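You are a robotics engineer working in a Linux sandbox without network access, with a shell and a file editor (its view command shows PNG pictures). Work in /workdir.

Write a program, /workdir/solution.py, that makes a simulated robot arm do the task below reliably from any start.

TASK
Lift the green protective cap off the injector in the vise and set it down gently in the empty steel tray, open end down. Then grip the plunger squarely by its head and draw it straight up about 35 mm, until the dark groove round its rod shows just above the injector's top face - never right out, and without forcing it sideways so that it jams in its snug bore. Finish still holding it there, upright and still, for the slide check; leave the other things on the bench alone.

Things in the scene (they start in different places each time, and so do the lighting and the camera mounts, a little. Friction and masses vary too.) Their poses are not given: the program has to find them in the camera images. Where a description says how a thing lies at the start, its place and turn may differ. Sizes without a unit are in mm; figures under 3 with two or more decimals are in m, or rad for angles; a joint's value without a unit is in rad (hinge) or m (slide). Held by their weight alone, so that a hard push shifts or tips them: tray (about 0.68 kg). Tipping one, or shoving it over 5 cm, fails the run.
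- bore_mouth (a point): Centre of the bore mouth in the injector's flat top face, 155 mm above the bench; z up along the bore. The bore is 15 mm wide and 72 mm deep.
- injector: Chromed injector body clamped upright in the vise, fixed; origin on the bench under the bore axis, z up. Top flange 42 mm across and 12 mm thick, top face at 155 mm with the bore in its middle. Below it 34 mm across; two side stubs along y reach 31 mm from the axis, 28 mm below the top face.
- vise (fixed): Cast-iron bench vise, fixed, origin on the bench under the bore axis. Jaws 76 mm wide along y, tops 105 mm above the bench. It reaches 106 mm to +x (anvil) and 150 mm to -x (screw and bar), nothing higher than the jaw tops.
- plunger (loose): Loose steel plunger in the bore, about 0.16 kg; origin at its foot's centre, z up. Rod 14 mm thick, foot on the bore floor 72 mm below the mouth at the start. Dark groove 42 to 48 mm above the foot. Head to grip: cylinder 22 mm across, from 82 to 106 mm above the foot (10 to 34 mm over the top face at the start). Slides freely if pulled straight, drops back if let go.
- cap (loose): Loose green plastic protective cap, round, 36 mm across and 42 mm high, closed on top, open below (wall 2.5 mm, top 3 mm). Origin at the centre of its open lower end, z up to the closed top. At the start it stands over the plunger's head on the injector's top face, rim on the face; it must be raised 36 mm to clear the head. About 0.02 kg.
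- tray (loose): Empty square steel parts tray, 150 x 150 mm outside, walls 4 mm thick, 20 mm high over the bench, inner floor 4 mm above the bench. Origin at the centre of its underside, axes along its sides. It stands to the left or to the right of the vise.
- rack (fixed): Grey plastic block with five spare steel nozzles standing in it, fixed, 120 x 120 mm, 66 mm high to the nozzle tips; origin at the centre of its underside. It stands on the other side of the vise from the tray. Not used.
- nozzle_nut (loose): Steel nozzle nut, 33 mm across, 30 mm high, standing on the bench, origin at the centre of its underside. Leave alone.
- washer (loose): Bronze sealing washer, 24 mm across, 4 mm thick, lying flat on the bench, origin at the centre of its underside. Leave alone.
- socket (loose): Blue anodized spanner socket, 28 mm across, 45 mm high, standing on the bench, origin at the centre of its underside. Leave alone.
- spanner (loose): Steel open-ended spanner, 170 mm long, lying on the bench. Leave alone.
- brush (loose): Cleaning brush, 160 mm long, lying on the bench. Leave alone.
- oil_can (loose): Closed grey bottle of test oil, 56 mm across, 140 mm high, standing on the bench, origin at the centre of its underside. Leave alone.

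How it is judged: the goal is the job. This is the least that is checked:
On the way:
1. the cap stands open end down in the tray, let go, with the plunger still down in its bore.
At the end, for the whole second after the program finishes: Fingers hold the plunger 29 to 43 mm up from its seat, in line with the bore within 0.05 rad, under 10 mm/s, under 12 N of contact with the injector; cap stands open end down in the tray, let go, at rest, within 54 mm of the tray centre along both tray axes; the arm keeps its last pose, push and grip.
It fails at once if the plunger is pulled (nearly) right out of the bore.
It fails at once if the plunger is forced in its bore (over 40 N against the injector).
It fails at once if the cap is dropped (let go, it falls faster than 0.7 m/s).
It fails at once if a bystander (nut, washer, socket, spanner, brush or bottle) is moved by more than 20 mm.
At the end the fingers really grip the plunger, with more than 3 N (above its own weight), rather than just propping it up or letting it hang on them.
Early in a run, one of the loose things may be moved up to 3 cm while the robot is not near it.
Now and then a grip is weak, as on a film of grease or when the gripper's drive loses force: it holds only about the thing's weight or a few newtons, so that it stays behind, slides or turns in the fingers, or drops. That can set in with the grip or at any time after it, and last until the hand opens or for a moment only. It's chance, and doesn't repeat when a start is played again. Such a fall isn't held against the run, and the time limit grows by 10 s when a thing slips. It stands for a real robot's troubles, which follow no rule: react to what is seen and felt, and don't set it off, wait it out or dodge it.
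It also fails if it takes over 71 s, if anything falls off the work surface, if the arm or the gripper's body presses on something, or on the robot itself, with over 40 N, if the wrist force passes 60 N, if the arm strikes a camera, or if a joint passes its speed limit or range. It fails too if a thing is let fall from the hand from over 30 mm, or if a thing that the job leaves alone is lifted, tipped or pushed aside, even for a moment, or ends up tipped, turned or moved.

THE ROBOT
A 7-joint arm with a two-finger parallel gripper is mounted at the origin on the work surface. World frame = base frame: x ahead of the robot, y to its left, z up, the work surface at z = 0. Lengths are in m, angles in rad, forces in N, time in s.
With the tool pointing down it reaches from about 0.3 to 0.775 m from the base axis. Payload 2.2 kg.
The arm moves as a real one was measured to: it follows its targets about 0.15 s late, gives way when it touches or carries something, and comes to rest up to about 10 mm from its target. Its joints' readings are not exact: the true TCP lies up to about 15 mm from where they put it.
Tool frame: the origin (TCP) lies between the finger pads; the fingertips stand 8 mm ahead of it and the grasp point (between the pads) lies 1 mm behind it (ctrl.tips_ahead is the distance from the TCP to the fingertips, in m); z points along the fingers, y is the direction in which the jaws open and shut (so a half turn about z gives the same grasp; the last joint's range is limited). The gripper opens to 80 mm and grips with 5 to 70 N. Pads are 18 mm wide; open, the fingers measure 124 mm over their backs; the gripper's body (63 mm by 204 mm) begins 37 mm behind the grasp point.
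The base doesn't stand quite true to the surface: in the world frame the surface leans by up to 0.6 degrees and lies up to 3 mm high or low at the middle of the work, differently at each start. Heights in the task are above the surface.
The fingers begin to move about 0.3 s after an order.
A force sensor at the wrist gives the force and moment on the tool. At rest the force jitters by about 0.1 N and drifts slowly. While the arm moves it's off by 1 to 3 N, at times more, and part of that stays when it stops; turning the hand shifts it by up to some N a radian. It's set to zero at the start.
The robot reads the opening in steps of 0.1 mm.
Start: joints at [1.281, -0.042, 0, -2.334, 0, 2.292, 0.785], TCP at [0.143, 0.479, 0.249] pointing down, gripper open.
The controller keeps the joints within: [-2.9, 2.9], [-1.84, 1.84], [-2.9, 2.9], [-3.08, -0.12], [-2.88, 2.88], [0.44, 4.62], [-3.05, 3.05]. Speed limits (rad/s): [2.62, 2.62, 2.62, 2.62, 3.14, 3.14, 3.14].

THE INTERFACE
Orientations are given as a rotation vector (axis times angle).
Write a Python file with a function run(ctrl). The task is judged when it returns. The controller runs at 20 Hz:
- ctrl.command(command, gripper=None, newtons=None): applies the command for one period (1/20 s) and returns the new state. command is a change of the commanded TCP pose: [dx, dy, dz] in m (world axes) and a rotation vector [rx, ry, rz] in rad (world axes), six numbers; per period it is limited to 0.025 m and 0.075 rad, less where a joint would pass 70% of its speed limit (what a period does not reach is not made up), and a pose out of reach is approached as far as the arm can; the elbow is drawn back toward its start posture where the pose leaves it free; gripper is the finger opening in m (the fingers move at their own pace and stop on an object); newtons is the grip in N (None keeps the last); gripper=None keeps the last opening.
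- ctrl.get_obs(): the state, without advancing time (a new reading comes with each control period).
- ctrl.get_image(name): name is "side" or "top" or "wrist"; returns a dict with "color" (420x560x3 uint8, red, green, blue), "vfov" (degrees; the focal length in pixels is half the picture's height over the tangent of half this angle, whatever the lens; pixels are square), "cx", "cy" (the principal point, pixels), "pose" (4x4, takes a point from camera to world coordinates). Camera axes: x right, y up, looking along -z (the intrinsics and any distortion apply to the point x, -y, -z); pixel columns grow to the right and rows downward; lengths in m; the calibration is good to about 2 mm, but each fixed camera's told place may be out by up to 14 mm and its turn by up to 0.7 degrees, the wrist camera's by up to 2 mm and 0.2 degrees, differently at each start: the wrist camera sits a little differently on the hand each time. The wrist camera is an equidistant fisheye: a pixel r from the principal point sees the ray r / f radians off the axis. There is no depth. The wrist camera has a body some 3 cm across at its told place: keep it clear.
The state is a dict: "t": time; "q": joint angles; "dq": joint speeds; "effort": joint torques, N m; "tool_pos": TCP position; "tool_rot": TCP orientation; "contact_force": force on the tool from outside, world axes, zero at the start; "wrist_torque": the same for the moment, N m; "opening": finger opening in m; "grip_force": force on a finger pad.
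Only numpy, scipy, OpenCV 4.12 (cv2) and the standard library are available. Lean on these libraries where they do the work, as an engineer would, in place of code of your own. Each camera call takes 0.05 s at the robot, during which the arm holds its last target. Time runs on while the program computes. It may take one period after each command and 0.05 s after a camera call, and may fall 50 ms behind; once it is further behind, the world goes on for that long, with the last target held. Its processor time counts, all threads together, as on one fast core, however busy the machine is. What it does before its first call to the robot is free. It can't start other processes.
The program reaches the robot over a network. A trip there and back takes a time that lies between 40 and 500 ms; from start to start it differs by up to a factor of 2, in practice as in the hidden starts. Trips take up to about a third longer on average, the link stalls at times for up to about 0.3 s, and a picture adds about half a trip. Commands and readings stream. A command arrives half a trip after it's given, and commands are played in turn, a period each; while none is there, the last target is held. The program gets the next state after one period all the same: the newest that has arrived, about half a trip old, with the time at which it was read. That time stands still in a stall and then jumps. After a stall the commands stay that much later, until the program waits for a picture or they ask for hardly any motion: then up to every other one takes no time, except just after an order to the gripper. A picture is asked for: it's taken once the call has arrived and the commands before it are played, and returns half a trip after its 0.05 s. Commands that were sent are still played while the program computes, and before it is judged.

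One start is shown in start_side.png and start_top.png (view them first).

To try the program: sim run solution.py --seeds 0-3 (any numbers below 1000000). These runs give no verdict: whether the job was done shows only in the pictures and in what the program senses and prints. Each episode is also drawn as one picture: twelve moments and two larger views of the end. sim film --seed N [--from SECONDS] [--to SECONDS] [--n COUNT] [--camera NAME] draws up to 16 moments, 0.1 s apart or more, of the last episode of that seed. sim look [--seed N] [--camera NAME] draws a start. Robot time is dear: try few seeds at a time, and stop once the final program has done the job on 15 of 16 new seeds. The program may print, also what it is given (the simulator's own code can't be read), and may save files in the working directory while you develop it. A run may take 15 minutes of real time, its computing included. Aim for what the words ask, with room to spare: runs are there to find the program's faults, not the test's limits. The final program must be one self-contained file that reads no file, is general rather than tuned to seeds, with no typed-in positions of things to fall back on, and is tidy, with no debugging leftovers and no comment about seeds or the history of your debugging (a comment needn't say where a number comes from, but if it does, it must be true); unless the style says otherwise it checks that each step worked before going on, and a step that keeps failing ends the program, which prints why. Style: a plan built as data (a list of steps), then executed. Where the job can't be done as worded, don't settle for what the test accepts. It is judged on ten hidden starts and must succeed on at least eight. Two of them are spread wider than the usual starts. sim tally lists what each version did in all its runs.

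View /workdir/start_side.png

View /workdir/start_top.png

```bash
cd /workdir; ls -la; sim --help; nproc; python3 -c "import sys,numpy,scipy,cv2;print(sys.version,numpy.__version__,scipy.__version__,cv2.__version__)"
```

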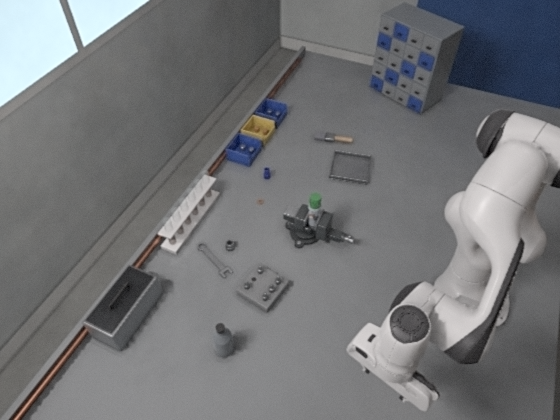

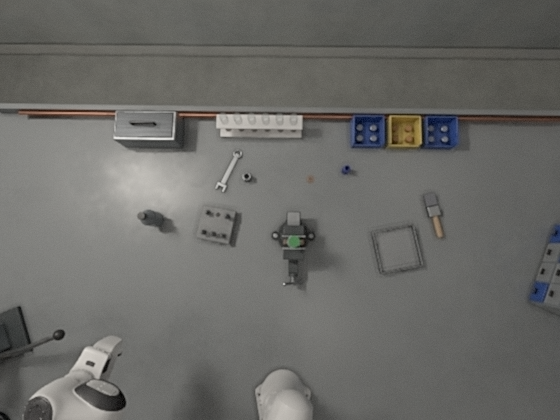

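```text
total 600
drwxr-xr-x  3 agent agent   4096 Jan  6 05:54 .
drwxr-xr-x 23 root  root    4096 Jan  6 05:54 ..
drwxr-xr-x  2 agent agent   4096 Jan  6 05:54 pics
-rw-r--r--  1 agent agent 312360 Jan  1  1970 start_side.png
-rw-r--r--  1 agent agent 283028 Jan  1  1970 start_top.png
usage: sim [-h] {run,look,film,tally} ...

positional arguments:
  {run,look,film,tally}

options:
  -h, --help            show this help message and exit
4
3.13.15 (main, Aug  5 2026, 12:25:43) [GCC 15.3.0] 2.3.5 1.16.1 4.12.0
```

```bash
cd /workdir; for c in run look film tally; do sim $c --help; done; ls pics; sim look --seed 1 --camera wrist; sim look --seed 1; sim look --seed 2 --camera top
```

```text
usage: sim run [-h] [--seeds SEEDS] [--film] program

positional arguments:
  program

options:
  -h, --help     show this help message and exit
  --seeds SEEDS
  --film
usage: sim look [-h] [--seed SEED] [--camera CAMERA]

options:
  -h, --help       show this help message and exit
  --seed SEED
  --camera CAMERA
usage: sim film [-h] [--seed SEED] [--from START] [--to STOP] [--n N]
                [--camera CAMERA]

options:
  -h, --help       show this help message and exit
  --seed SEED
  --from START
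  --to STOP
  --n N
  --camera CAMERA
usage: sim tally [-h] [program]

positional arguments:
  program

options:
  -h, --help  show this help message and exit
picture: /workdir/pics/look_1.png
picture: /workdir/pics/look_2.png
picture: /workdir/pics/look_3.png
```

View /workdir/pics/look_1.png

View /workdir/pics/look_2.png

View /workdir/pics/look_3.png

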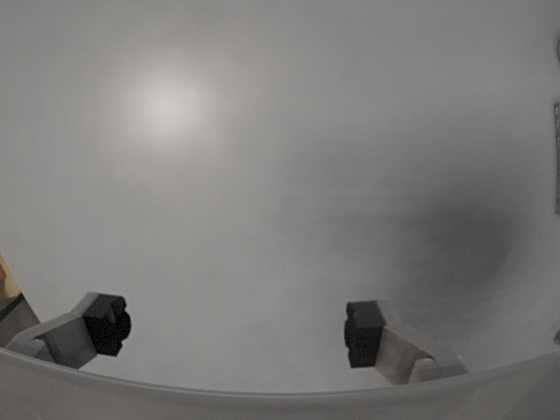

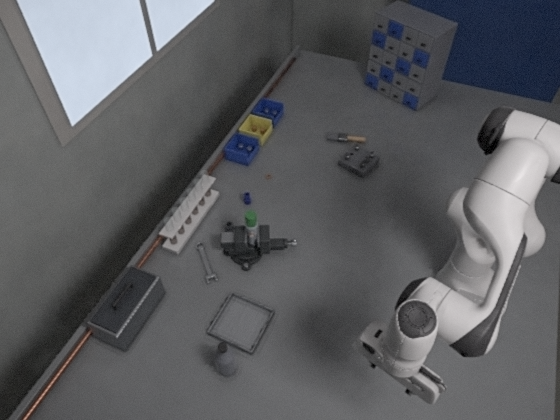

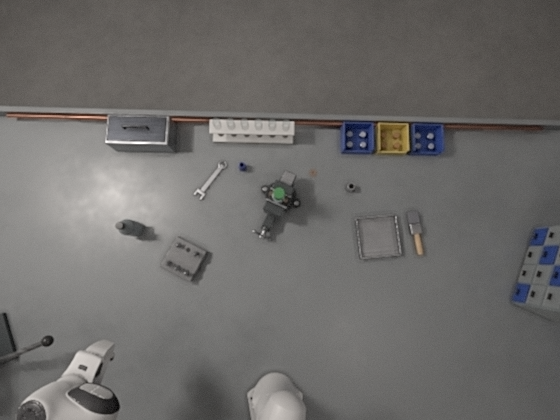

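```bash
mkdir -p /workdir/dev && cd /workdir && cat > dev/p0.py <<'E'
import numpy as np, pickle, time
def run(ctrl):
    np.set_printoptions(precision=4,suppress=True)
    o=ctrl.get_obs(); print(o, ctrl.tips_ahead, [a for a in dir(ctrl) if a[0]!='_'])
    D={}
    for n in ['top','side','wrist']:
        im=ctrl.get_image(n); D[n]=im
        print(n,{k:v for k,v in im.items() if k!='color'}, ctrl.get_obs()['t'])
    D['obs']=o
    pickle.dump(D,open('dev/p0_%d.pkl'%(time.time()*1000%1e8),'wb'))
E
sim run dev/p0.py --seeds 0; ls dev
```

```text
seed 0: ran (2.01 s)
  peaks (forces smoothed over 0.04 s; joint_speed as a share of its limit): {'wrist_N': 0.04, 'joint_speed': 0.0}
  printed:
    {'t': 0.0, 'q': array([ 1.2809, -0.0424,  0.0001, -2.3364,  0.    ,  2.2924,  0.7854]), 'dq': array([-0.0013, -0.0003, -0.0009,  0.0003,  0.0008,  0.0019,  0.0002]), 'effort': array([ -0.0566, -27.1494,  -0.0808,  21.0273,   0.4631,   2.3724,
             0.049 ]), 'tool_pos': array([0.1426, 0.4783, 0.2486]), 'tool_rot': array([ 2.5181,  1.8768, -0.0021]), 'contact_force': array([0., 0., 0.]), 'wrist_torque': array([-0.0027, -0.0017, -0.004 ]), 'grip_force': 0.0, 'opening': 0.08054599999999999} 0.008 ['MotionError', 'command', 'get_image', 'get_obs', 'tips_ahead']
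    top {'vfov': 62.719900303942765, 'cx': 281.9869788726007, 'cy': 205.0304399536251, 'pose': array([[-0.013 ,  0.9891, -0.1467,  0.478 ],
           [-0.9999, -0.0135, -0.0024, -0.0166],
           [-0.0043,  0.1466,  0.9892,  1.2476],
           [ 0.    ,  0.    ,  0.    ,  1.    ]])} 0.1667
    side {'vfov': 49.26050774574318, 'cx': 273.1232984444756, 'cy': 203.73123460789796, 'pose': array([[-0.9006,  0.3367, -0.2749,  0.2109],
           [-0.4344, -0.6757,  0.5956,  0.9146],
           [ 0.0148,  0.6558,  0.7548,  1.2715],
           [ 0.    ,  0.    ,  0.    ,  1.    ]])} 0.4083
    wrist {'vfov': 65.70646984690485, 'cx': 283.3584099436604, 'cy': 212.35008943708607, 'pose': array([[ 0.9585,  0.2699,  0.092 ,  0.1796],
           [-0.2851,  0.9073,  0.3089,  0.5394],
           [-0.0001, -0.3223,  0.9466,  0.333 ],
           [ 0.    ,  0.    ,  0.    ,  1.    ]])} 0.6333
1 run
p0.py
p0_14973978.pkl
```

```bash
cd /workdir && for s in $(seq 3 22); do f=$(sim look --seed $s --camera top | awk '{print $2}'); cp $f dev/top_$s.png; done; python3 -c "
import cv2,numpy as np
ims=[cv2.imread(f'dev/top_{s}.png')[100:340,80:480] for s in range(3,23)]
cv2.imwrite('dev/m.png',np.vstack([np.hstack(ims[i*4:i*4+4]) for i in range(5)]))"; sim tally
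```

View /workdir/dev/m.png

```text
version 1, dev/p0.py: 1 runs, on seeds 0; peak wrist force 0 N, highest fall 0 mm, largest shift of a thing to be left alone 0 mm
The program as it stands hasn't run.
```

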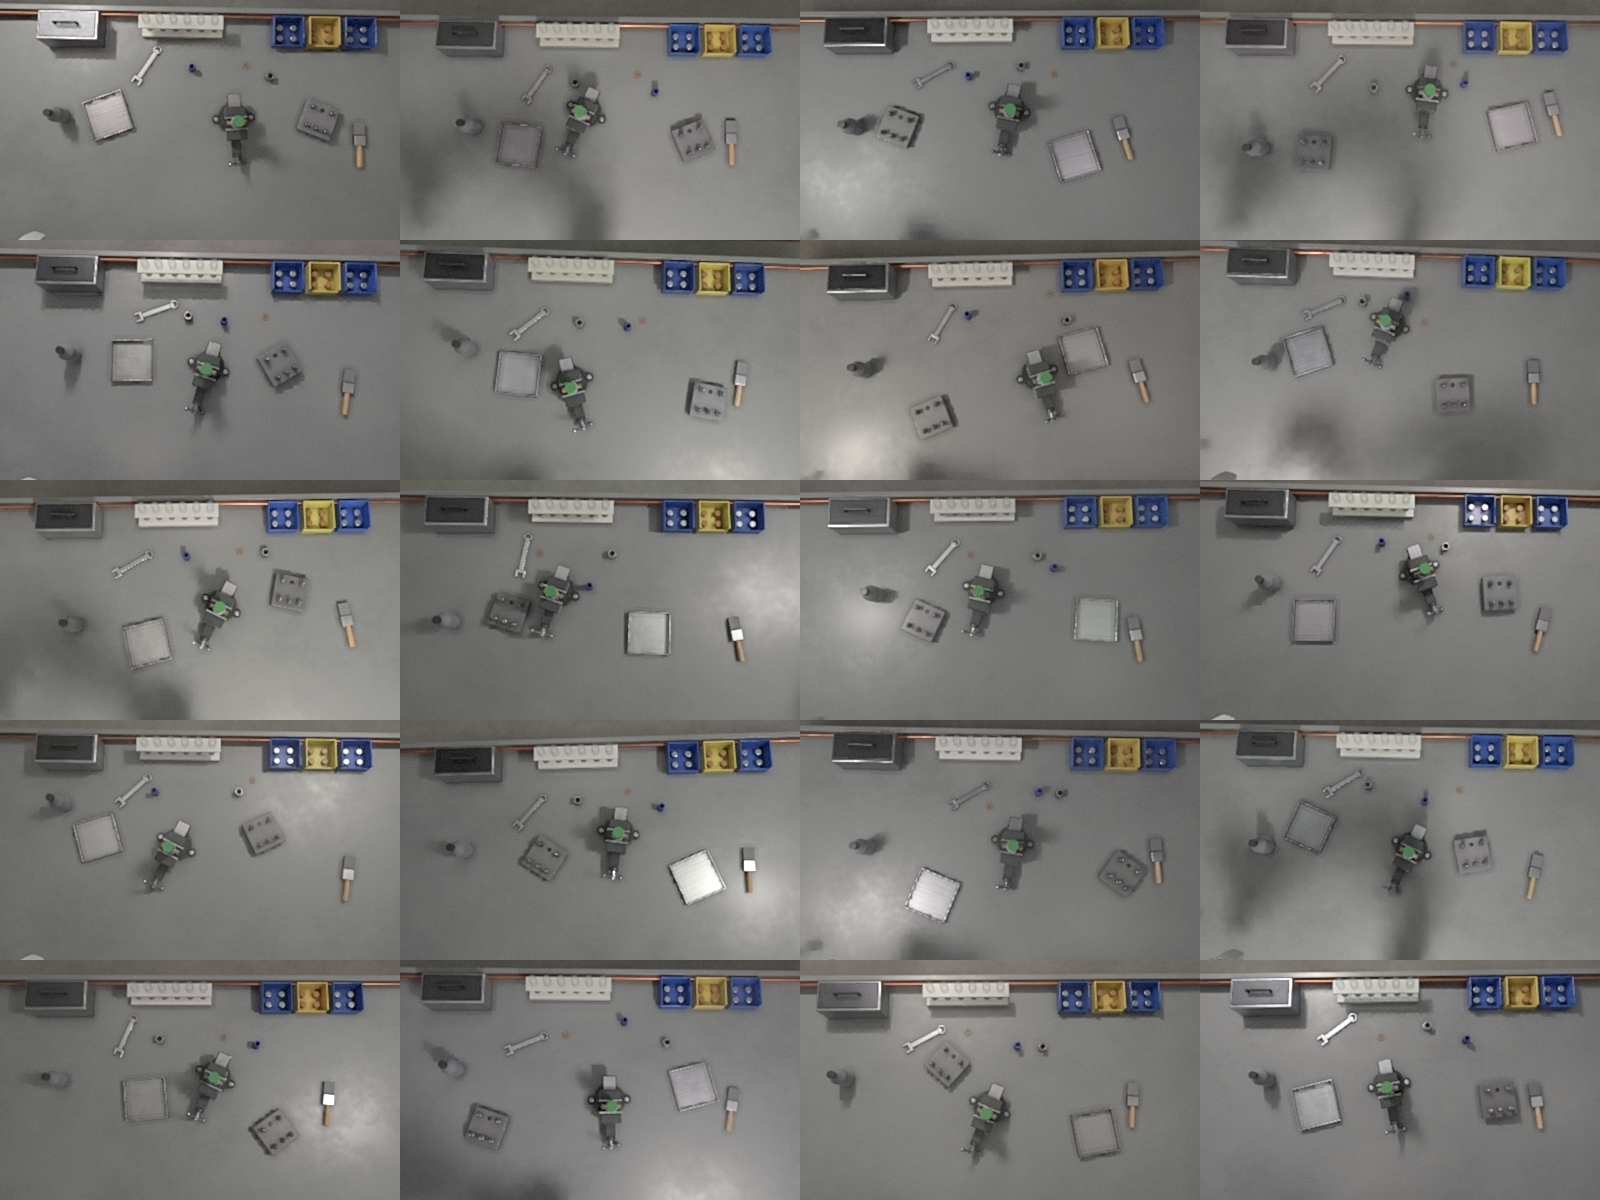

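```bash
cd /workdir && cat > dev/v.py <<'E'
import numpy as np, cv2
class View:
    def __init__(s, shot, fisheye):
        s.rgb=shot['color']; s.f=s.rgb.shape[0]/2/np.tan(np.radians(shot['vfov'])/2)
        s.c=np.array([shot['cx'],shot['cy']]); P=np.array(shot['pose']); s.R=P[:3,:3]*[1,-1,-1]; s.o=P[:3,3].copy(); s.fish=fisheye
    def project(s,P):
        q=(np.asarray(P)-s.o)@s.R
        if s.fish:
            r=np.hypot(q[...,0],q[...,1])+1e-12; k=np.arctan2(r,q[...,2])/r
        else: k=1/q[...,2]
        return s.c+s.f*q[...,:2]*k[...,None]
    def ray(s,uv):
        m=(np.asarray(uv,float)-s.c)/s.f
        if s.fish:
            a=np.linalg.norm(m,axis=-1,keepdims=True)+1e-12; d=np.concatenate([m*np.sin(a)/a,np.cos(a)],-1)
        else: d=np.concatenate([m,np.ones_like(m[...,:1])],-1); d/=np.linalg.norm(d,axis=-1,keepdims=True)
        return d@s.R.T
    def on_plane(s,uv,z):
        d=s.ray(uv); return s.o+d*((z-s.o[2])/d[...,2:])
    def plan(s,centre,half,z,step):
        xs=np.arange(-half[0],half[0]+step/2,step)+centre[0]; ys=np.arange(-half[1],half[1]+step/2,step)+centre[1]
        G=np.stack([*np.meshgrid(xs,ys),np.full((len(ys),len(xs)),z)],-1)
        uv=s.project(G).astype(np.float32)
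        return cv2.remap(s.rgb,uv[...,0],uv[...,1],cv2.INTER_LINEAR,borderMode=cv2.BORDER_REPLICATE),G
def green(rgb):
    f=cv2.GaussianBlur(rgb,(3,3),0).astype(np.float32)
    return (f[...,1]-np.maximum(f[...,0],f[...,2]))/(f[...,1]+15)
def find_tray(v,centre,half,step=0.003):
    img,G=v.plan(centre,half,0.014,step)
    g=np.log(cv2.GaussianBlur(cv2.cvtColor(img,cv2.COLOR_RGB2GRAY).astype(np.float32),(0,0),0.7)+20)
    h,w=g.shape; n=int(np.hypot(h,w))
    best=[]; r=int(round(0.073/step)); L=r-2
    for deg in range(0,90,3):
        M=cv2.getRotationMatrix2D((w/2,h/2),deg,1); M[:,2]+=[(n-w)/2,(n-h)/2]
        t=cv2.warpAffine(g,M,(n,n),borderMode=cv2.BORDER_REPLICATE)
        gx=cv2.Sobel(t,cv2.CV_32F,1,0,scale=1/8); gy=cv2.Sobel(t,cv2.CV_32F,0,1,scale=1/8)
        ex=cv2.blur(np.abs(cv2.blur(np.clip(gx,-.05,.05),(1,L))),(3,1)); ey=cv2.blur(np.abs(cv2.blur(np.clip(gy,-.05,.05),(L,1))),(1,3))
        parts=[np.roll(ex,(a,b),(0,1)) for a in(-L//2,L//2) for b in(-r,r)]+[np.roll(ey,(b,a),(0,1)) for a in(-L//2,L//2) for b in(-r,r)]
        sc=np.mean(np.sqrt(np.maximum(parts,0)),0)**2-0.5*cv2.blur(np.minimum(np.hypot(gx,gy),.05),(2*r-10,2*r-10))
        sc=cv2.warpAffine(sc,M,(w,h),flags=cv2.WARP_INVERSE_MAP|cv2.INTER_LINEAR)
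        best.append(sc)
    S=np.max(best,0); A=np.argmax(best,0)
    i=np.unravel_index(S.argmax(),S.shape); p=G[i]
    S2=np.where(np.linalg.norm(G-p,axis=-1)>0.04,S,-1)
    return p,np.radians(3*A[i]),S[i],S2.max()
E
cat > dev/t1.py <<'E'
import sys,glob,pickle,time; sys.path.insert(0,'dev')
from v import *
D=pickle.load(open(glob.glob('dev/p0_*.pkl')[0],'rb'))
out=[]
for s in range(3,23):
    sh=dict(D['top']); sh['color']=cv2.imread(f'dev/top_{s}.png')[...,::-1].copy()
    v=View(sh,False); t=time.time()
    p,a,sc,s2=find_tray(v,(0.52,0),(0.28,0.48)); 
    print(s,p.round(3),round(a,2),round(sc,4),round(s2,4),round(time.time()-t,2),green(v.rgb).max(),(green(v.rgb)>0.15).sum())
    c=np.array([[1,1],[1,-1],[-1,-1],[-1,1]])*.075@np.array([[np.cos(a),np.sin(a)],[-np.sin(a),np.cos(a)]])
    uv=v.project(np.c_[c+p[:2],[.014]*4]); im=v.rgb[...,::-1].copy()
    for u in uv: cv2.circle(im,tuple(u.round().astype(int)),2,(0,0,255),-1)
    out.append(im[100:340,80:480])
cv2.imwrite('dev/m.png',np.vstack([np.hstack(out[i*4:i*4+4]) for i in range(5)]))
E
python3 dev/t1.py
```

View /workdir/dev/m.png

```text
3 [0.63  0.321 0.014] 0.37 0.0376 0.0152 0.64 0.3216783 119
4 [0.513 0.288 0.014] 1.41 0.0232 0.016 0.39 0.3223684 116
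5 [ 0.48  -0.279  0.014] 0.26 0.0339 0.0135 0.42 0.3216783 123
6 [ 0.585 -0.396  0.014] 0.21 0.0368 0.0104 0.4 0.2955975 124
7 [0.609 0.243 0.014] 0.0 0.0386 0.0128 0.35 0.30201343 114
8 [0.567 0.297 0.014] 1.47 0.0322 0.0131 0.4 0.33333334 115
9 [ 0.63  -0.306  0.014] 0.26 0.0306 0.0135 0.39 0.33333334 108
10 [0.642 0.315 0.014] 0.31 0.0327 0.0178 0.36 0.3026316 115
11 [0.471 0.18  0.014] 0.26 0.0309 0.015 0.43 0.3233533 115
12 [ 0.489 -0.162  0.014] 1.52 0.0423 0.0222 0.4 0.3115942 124
13 [ 0.534 -0.357  0.014] 1.52 0.0358 0.0123 0.4 0.29655173 107
14 [0.528 0.297 0.014] 0.0 0.0352 0.0109 0.41 0.29032257 118
15 [0.612 0.375 0.014] 0.31 0.0346 0.0144 0.39 0.2751678 89
16 [ 0.471 -0.339  0.014] 0.42 0.0437 0.0209 0.41 0.30612245 121
17 [0.417 0.225 0.014] 1.15 0.0388 0.0089 0.39 0.28873238 104
18 [0.648 0.318 0.014] 1.15 0.0327 0.0125 0.4 0.31617647 112
19 [0.537 0.204 0.014] 0.1 0.0265 0.0137 0.41 0.29166666 117
20 [ 0.591 -0.327  0.014] 0.21 0.0365 0.0175 0.42 0.3112583 104
21 [ 0.42  -0.327  0.014] 0.16 0.0369 0.0131 0.39 0.28476822 98
22 [0.522 0.291 0.014] 0.26 0.0372 0.02 0.33 0.30463576 118
```

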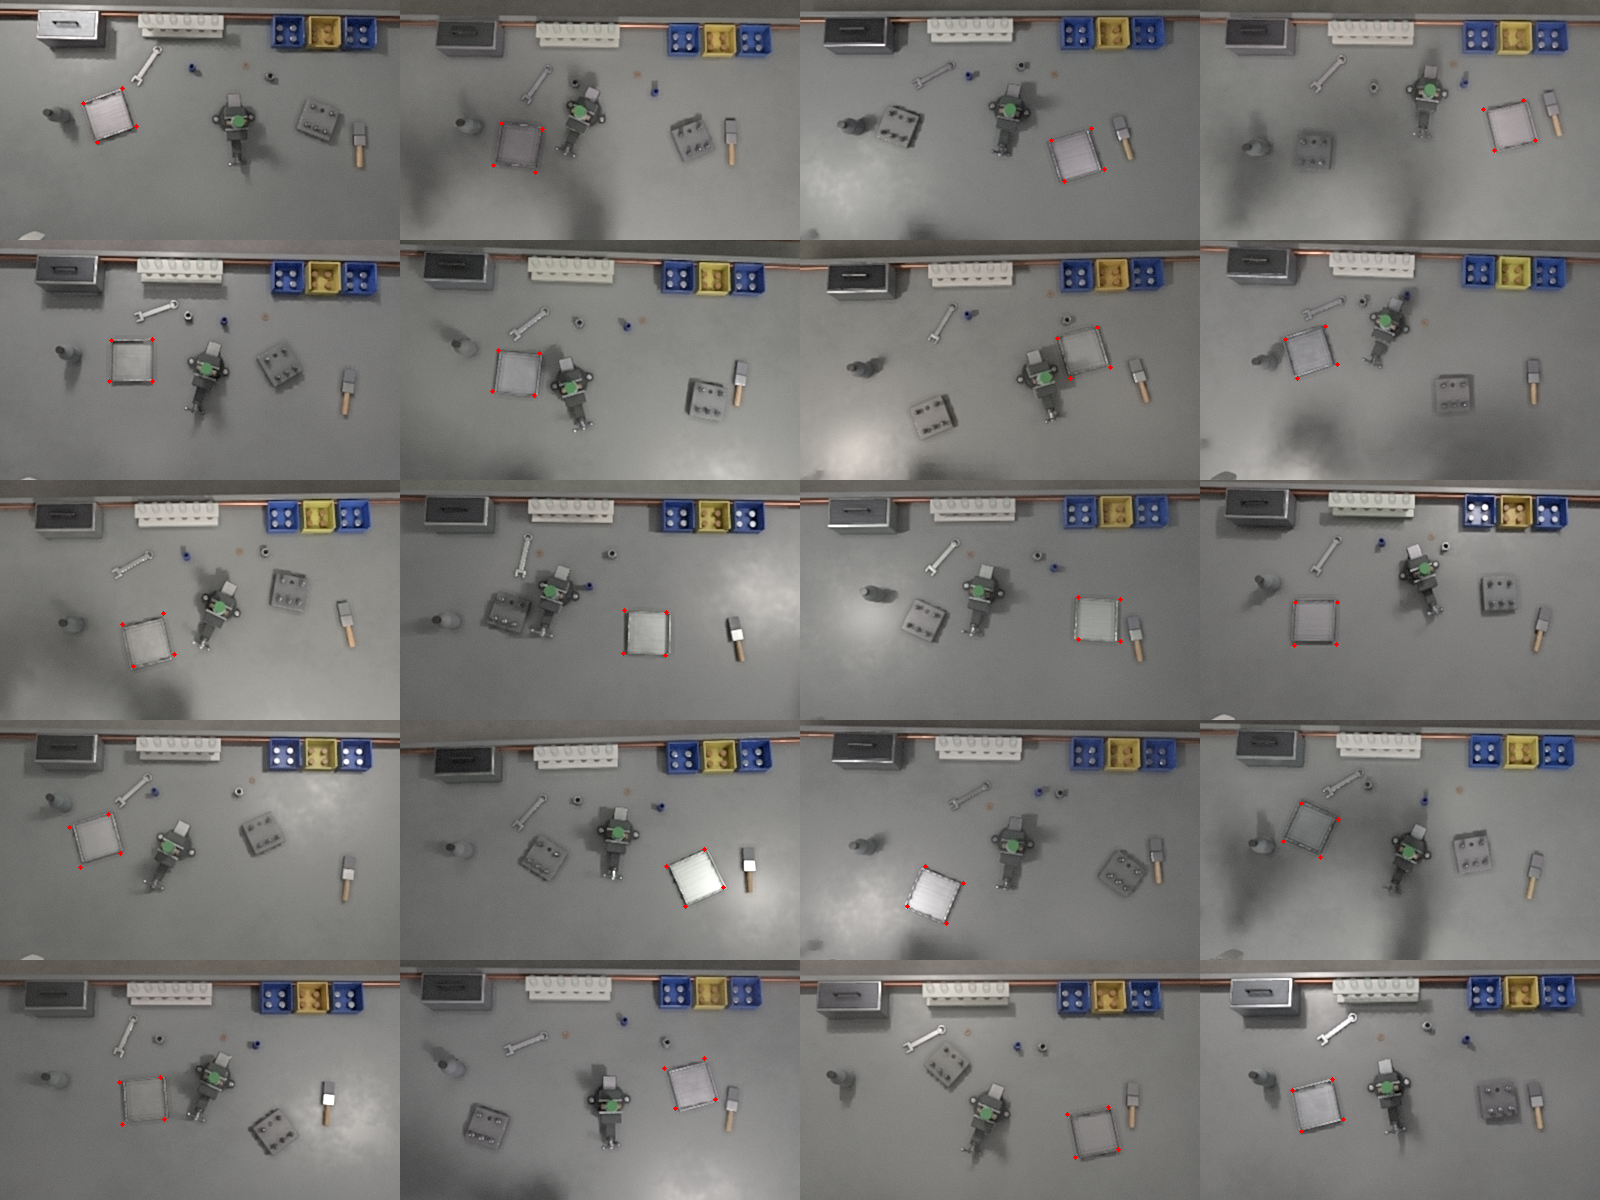

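```bash
cd /workdir && cat > dev/rec.py <<'E'

# ---- dev recorder
import pickle as _pk, traceback as _tb
_run=run
class _Rec:
    def __init__(s,c): s.c=c; s.tips_ahead=c.tips_ahead; s.log=[]; s.ims=[]; s.MotionError=c.MotionError
    def command(s,cmd,gripper=None,newtons=None):
        o=s.c.command(cmd,gripper=gripper,newtons=newtons); s.log.append((np.array(cmd),gripper,newtons,o)); return o
    def get_obs(s): return s.c.get_obs()
    def get_image(s,n):
        im=s.c.get_image(n); s.ims.append((n,im,s.c.get_obs(),len(s.log))); return im
def run(ctrl):
    np.set_printoptions(precision=4,suppress=True,linewidth=160)
    r=_Rec(ctrl)
    try: _run(r)
    except Exception: _tb.print_exc()
    finally:
        tag='%05d'%(r.ims[0][1]['vfov']*1e5%1e5); print('tag',tag)
        _pk.dump((r.log,r.ims),open('dev/rec_%s.pkl'%tag,'wb'))
E
cat > dev/p1_body.py <<'E'
from scipy.spatial.transform import Rotation as Rot
def down(yaw): return Rot.from_euler('z',yaw)*Rot.from_euler('x',np.pi)
def run(ctrl):
    o=ctrl.get_obs(); S=dict(p=o['tool_pos'].copy(),R=Rot.from_rotvec(o['tool_rot']),o=o)
    def hold(n,**k):
        for i in range(n): S['o']=ctrl.command(np.zeros(6),**k)
    def go(p,R,v=0.3):
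        dp=p-S['p']; dr=(R*S['R'].inv()).as_rotvec()
        T=max(1.5*np.linalg.norm(dp)/v,1.5*np.linalg.norm(dr)/1.2,0.3,(np.linalg.norm(dp)*6/1.0)**.5); n=int(np.ceil(T*20))
        u=np.linspace(0,1,n+1); s=np.diff(3*u*u-2*u**3)
        for k in s: S['o']=ctrl.command(np.r_[dp,dr]*k)
        S['p']=np.array(p,float); S['R']=R
    def goto(p,R,v=0.3,n=2):
        go(p,R,v); hold(12)
        for i in range(n+1):
            o=S['o']; e=p-o['tool_pos']; er=(R*Rot.from_rotvec(o['tool_rot']).inv()).as_rotvec()
            print(round(o['t'],2),'err',e*1e3,er,o['contact_force'],o['wrist_torque'])
            if i<n: go(S['p']+e,Rot.from_rotvec(er)*S['R']); hold(10)
    def cap_in(v,z):
        m=(green(v.rgb)>0.15).astype(np.uint8); n,l,st,c=cv2.connectedComponentsWithStats(m); i=1+st[1:,4].argmax()
        return v.on_plane(c[i],z)
    top=View(ctrl.get_image('top'),False); side=View(ctrl.get_image('side'),False)
    cap=cap_in(top,0.19); print(cap,cap_in(side,0.18))
    tray=find_tray(top,(0.52,0),(0.28,0.48))[0]; print(tray)
    R=down(np.pi/2)
    go(S['p']+[0,0,0.05],S['R'])
    goto(np.r_[cap[:2]-[0,0.02],0.29],R)
    c=cap_in(View(ctrl.get_image('wrist'),True),0.188); print(c); off=c-cap; off[2]=0
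    goto(np.r_[c[:2],0.225],R)
    c=cap_in(View(ctrl.get_image('wrist'),True),0.183); print(c)
    goto(np.r_[c[:2],0.185],R,0.08)
    ctrl.get_image('wrist')
    hold(30,gripper=0.0,newtons=12); print(S['o'])
    ctrl.get_image('wrist')
    go(S['p']+[0,0,0.07],R,0.08); hold(10)
    ctrl.get_image('wrist')
    t=tray+off
    goto(np.r_[t[:2],0.255],R,n=0); ctrl.get_image('wrist')
    goto(np.r_[t[:2],0.06],R,n=0); ctrl.get_image('wrist'); f0=S['o']['contact_force'][2]
    for i in range(80):
        S['o']=ctrl.command([0,0,-0.0007,0,0,0]); S['p'][2]-=0.0007
        if S['o']['contact_force'][2]-f0>4: break
    hold(10); print(S['o'],S['p'])
    hold(20,gripper=0.08)
    go(np.r_[t[:2],0.1],R); hold(8); ctrl.get_image('wrist')
    go(np.r_[t[:2],0.25],R)
    goto(np.r_[c[:2],0.25],R,n=1); ctrl.get_image('wrist')
    goto(np.r_[c[:2],0.21],R,n=1); ctrl.get_image('wrist')
    goto(np.r_[c[:2],0.178],R,n=1); ctrl.get_image('wrist')
    hold(30,gripper=0.03,newtons=12); ctrl.get_image('wrist')
    hold(30,gripper=0.0,newtons=12); ctrl.get_image('wrist');print(S['o'])
    go(S['p']+[0,0,0.035],R,0.03); hold(15); ctrl.get_image('wrist');print(S['o'])
    ctrl.get_image('side')
E
cat dev/v.py dev/p1_body.py dev/rec.py > dev/p1.py; sim run dev/p1.py --seeds 5
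```

```text
seed 5: ran (43.65 s, 0.16 s of it while the program computed)
  peaks (forces smoothed over 0.04 s; joint_speed as a share of its limit): {'wrist_N': 8.21, 'joint_speed': 0.25}
  printed:
    [ 0.6076 -0.0345  0.19  ] [ 0.6083 -0.0242  0.18  ]
    [ 0.462 -0.273  0.014]
    5.37 err [ 0.524  -1.4055  1.2908] [0.0084 0.0195 0.0106] [-0.03   -0.1501 -0.2156] [-0.0425  0.0276  0.008 ]
    6.17 err [ 0.5041 -1.8229 -0.8443] [-0.0165  0.0034  0.0069] [ 0.1616 -0.0739 -0.0561] [-0.0944 -0.0026  0.    ]
    6.97 err [-0.0708 -0.44    0.2754] [-0.0057  0.0001 -0.0124] [-0.018  -0.1697 -0.2507] [-0.0779 -0.0042  0.009 ]
    [ 0.6127 -0.0402  0.188 ]
    8.48 err [ 1.5671 -1.4806  2.2915] [-0.0068 -0.0172 -0.0101] [-0.0155 -0.131   0.0906] [-0.077  -0.0352  0.0033]
    9.28 err [-1.914  -0.9866  1.3769] [-0.0079 -0.0011  0.0028] [-0.0248 -0.0707  0.0207] [-0.0786  0.007   0.0113]
    10.07 err [-2.1649  0.1731 -0.3363] [-0.      0.0012  0.0005] [-0.0059 -0.3473 -0.0258] [-0.0536 -0.003   0.008 ]
    [ 0.6123 -0.0396  0.183 ]
    11.84 err [ 3.1963 -2.0044 -0.14  ] [-0.0062 -0.016  -0.0023] [ 0.1054 -0.1335  0.2016] [-0.0779 -0.0104  0.0168]
    12.64 err [-0.0411 -0.6424 -1.4365] [-0.0067 -0.0003 -0.0001] [-0.0299 -0.293  -0.1132] [-0.0755  0.0153  0.0016]
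    13.44 err [-0.165   0.0267 -0.4223] [-0.0012 -0.0004 -0.0041] [ 0.081  -0.4053 -0.0352] [-0.0789  0.0003  0.0127]
    {'t': 15.1417, 'q': array([-0.0331,  0.3633, -0.0337, -1.9609,  0.0178,  2.3236, -0.8663]), 'dq': array([-0.0031, -0.0008,  0.0034, -0.0008, -0.0034, -0.0006,  0.0017]), 'effort': array([ -1.4605, -38.6222,   0.375 ,  20.4927,  -0.4691,   3.1541,   0.367 ]), 'tool_pos': array([ 0.6125, -0.0397,  0.1854]), 'tool_rot': array([-2.2162, -2.2254, -0.0009]), 'contact_force': array([-0.0514, -0.3478,  0.082 ]), 'wrist_torque': array([-0.0724,  0.008 ,  0.0189]), 'grip_force': 11.981563718346582, 'opening': 0.035844}
    19.52 err [-2.5997 -1.3967  3.1567] [-0.0117 -0.0224  0.0138] [ 0.3502 -0.1202 -0.2111] [-0.0861 -0.028   0.015 ]
    21.45 err [ 2.8325 -2.7651 -0.0435] [ 0.0043 -0.0185  0.0071] [ 0.3326 -0.3096 -0.2411] [-0.0728 -0.0231  0.0096]
    {'t': 25.0167, 'q': array([-0.5002,  0.522 , -0.0296, -2.2238,  0.0416,  2.7314, -1.3373]), 'dq': array([-0.0049,  0.0005,  0.0045,  0.0007, -0.0005, -0.0008, -0.0008]), 'effort': array([ -1.566 , -33.4159,   0.3516,  14.5812,  -0.659 ,   2.8843,  -0.1393]), 'tool_pos': array([ 0.4633, -0.2739,  0.031 ]), 'tool_rot': array([-2.2253, -2.1978,  0.003 ]), 'contact_force': array([-1.6436,  0.6823,  7.8673]), 'wrist_torque': array([0.146 , 0.3345, 0.0154]), 'grip_force': 12.03990035852371, 'opening': 0.035844} [ 0.4671 -0.2787  0.0201]
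    30.3 err [ 1.0701 -1.9318  0.4831] [-0.0178  0.0215 -0.006 ] [ 0.079  -0.3524  0.0711] [-0.0974  0.0274  0.011 ]
    31.09 err [ 0.4295 -1.0942 -0.1544] [-0.0045  0.0008 -0.0026] [ 0.0234 -0.0389 -0.0634] [-0.0752  0.0003 -0.0022]
    32.42 err [ 1.8783 -0.9191  2.2109] [-0.004  -0.0172 -0.0022] [-0.0779 -0.2042 -0.145 ] [-0.0835 -0.0242  0.0072]
    33.23 err [-1.4994  0.3795  1.0222] [ 0.0025 -0.0015 -0.0014] [ 0.0634 -0.2753 -0.0845] [-0.0694 -0.0027  0.0099]
    34.56 err [ 3.388  -0.2847  0.8592] [ 0.003  -0.0164 -0.0025] [ 0.2423 -0.1828  0.0629] [-0.062  -0.0165  0.0079]
    35.33 err [ 0.0774  0.303  -0.47  ] [ 0.0026 -0.0006  0.0015] [-0.1    -0.4431 -0.2986] [-0.0725 -0.0079  0.0026]
    {'t': 39.075, 'q': array([-0.0927,  0.3739,  0.0301, -1.9652, -0.0196,  2.3387, -0.8313]), 'dq': array([ 0.0007, -0.001 , -0.0021,  0.0002,  0.0007,  0.0007, -0.001 ]), 'effort': array([  0.4911, -39.9091,  -0.532 ,  21.2699,   1.3727,   3.1617,  -0.1965]), 'tool_pos': array([ 0.6124, -0.0398,  0.1784]), 'tool_rot': array([ 2.2258,  2.2142, -0.0038]), 'contact_force': array([-0.1601, -0.3543, -0.1131]), 'wrist_torque': array([-0.0625, -0.0066,  0.0006]), 'grip_force': 11.999724805355072, 'opening': 0.02163}
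    {'t': 41.85, 'q': array([-0.0873,  0.3364,  0.0251, -1.9443, -0.0193,  2.278 , -0.8313]), 'dq': array([ 0.0003,  0.0002, -0.0013, -0.001 , -0.0011, -0.0007, -0.0009]), 'effort': array([  0.6071, -43.3132,  -0.5075,  24.7951,   1.261 ,   2.6285,  -0.2211]), 'tool_pos': array([ 0.6133, -0.04  ,  0.205 ]), 'tool_rot': array([ 2.2254,  2.2141, -0.0102]), 'contact_force': array([-3.8482, -0.1777, -1.8856]), 'wrist_torque': array([-0.061 ,  0.9774,  0.0267]), 'grip_force': 12.020889669656754, 'opening': 0.02163}
    tag 71990
seed 5 drawn, picture: /workdir/pics/film_2_5.png
1 run
```

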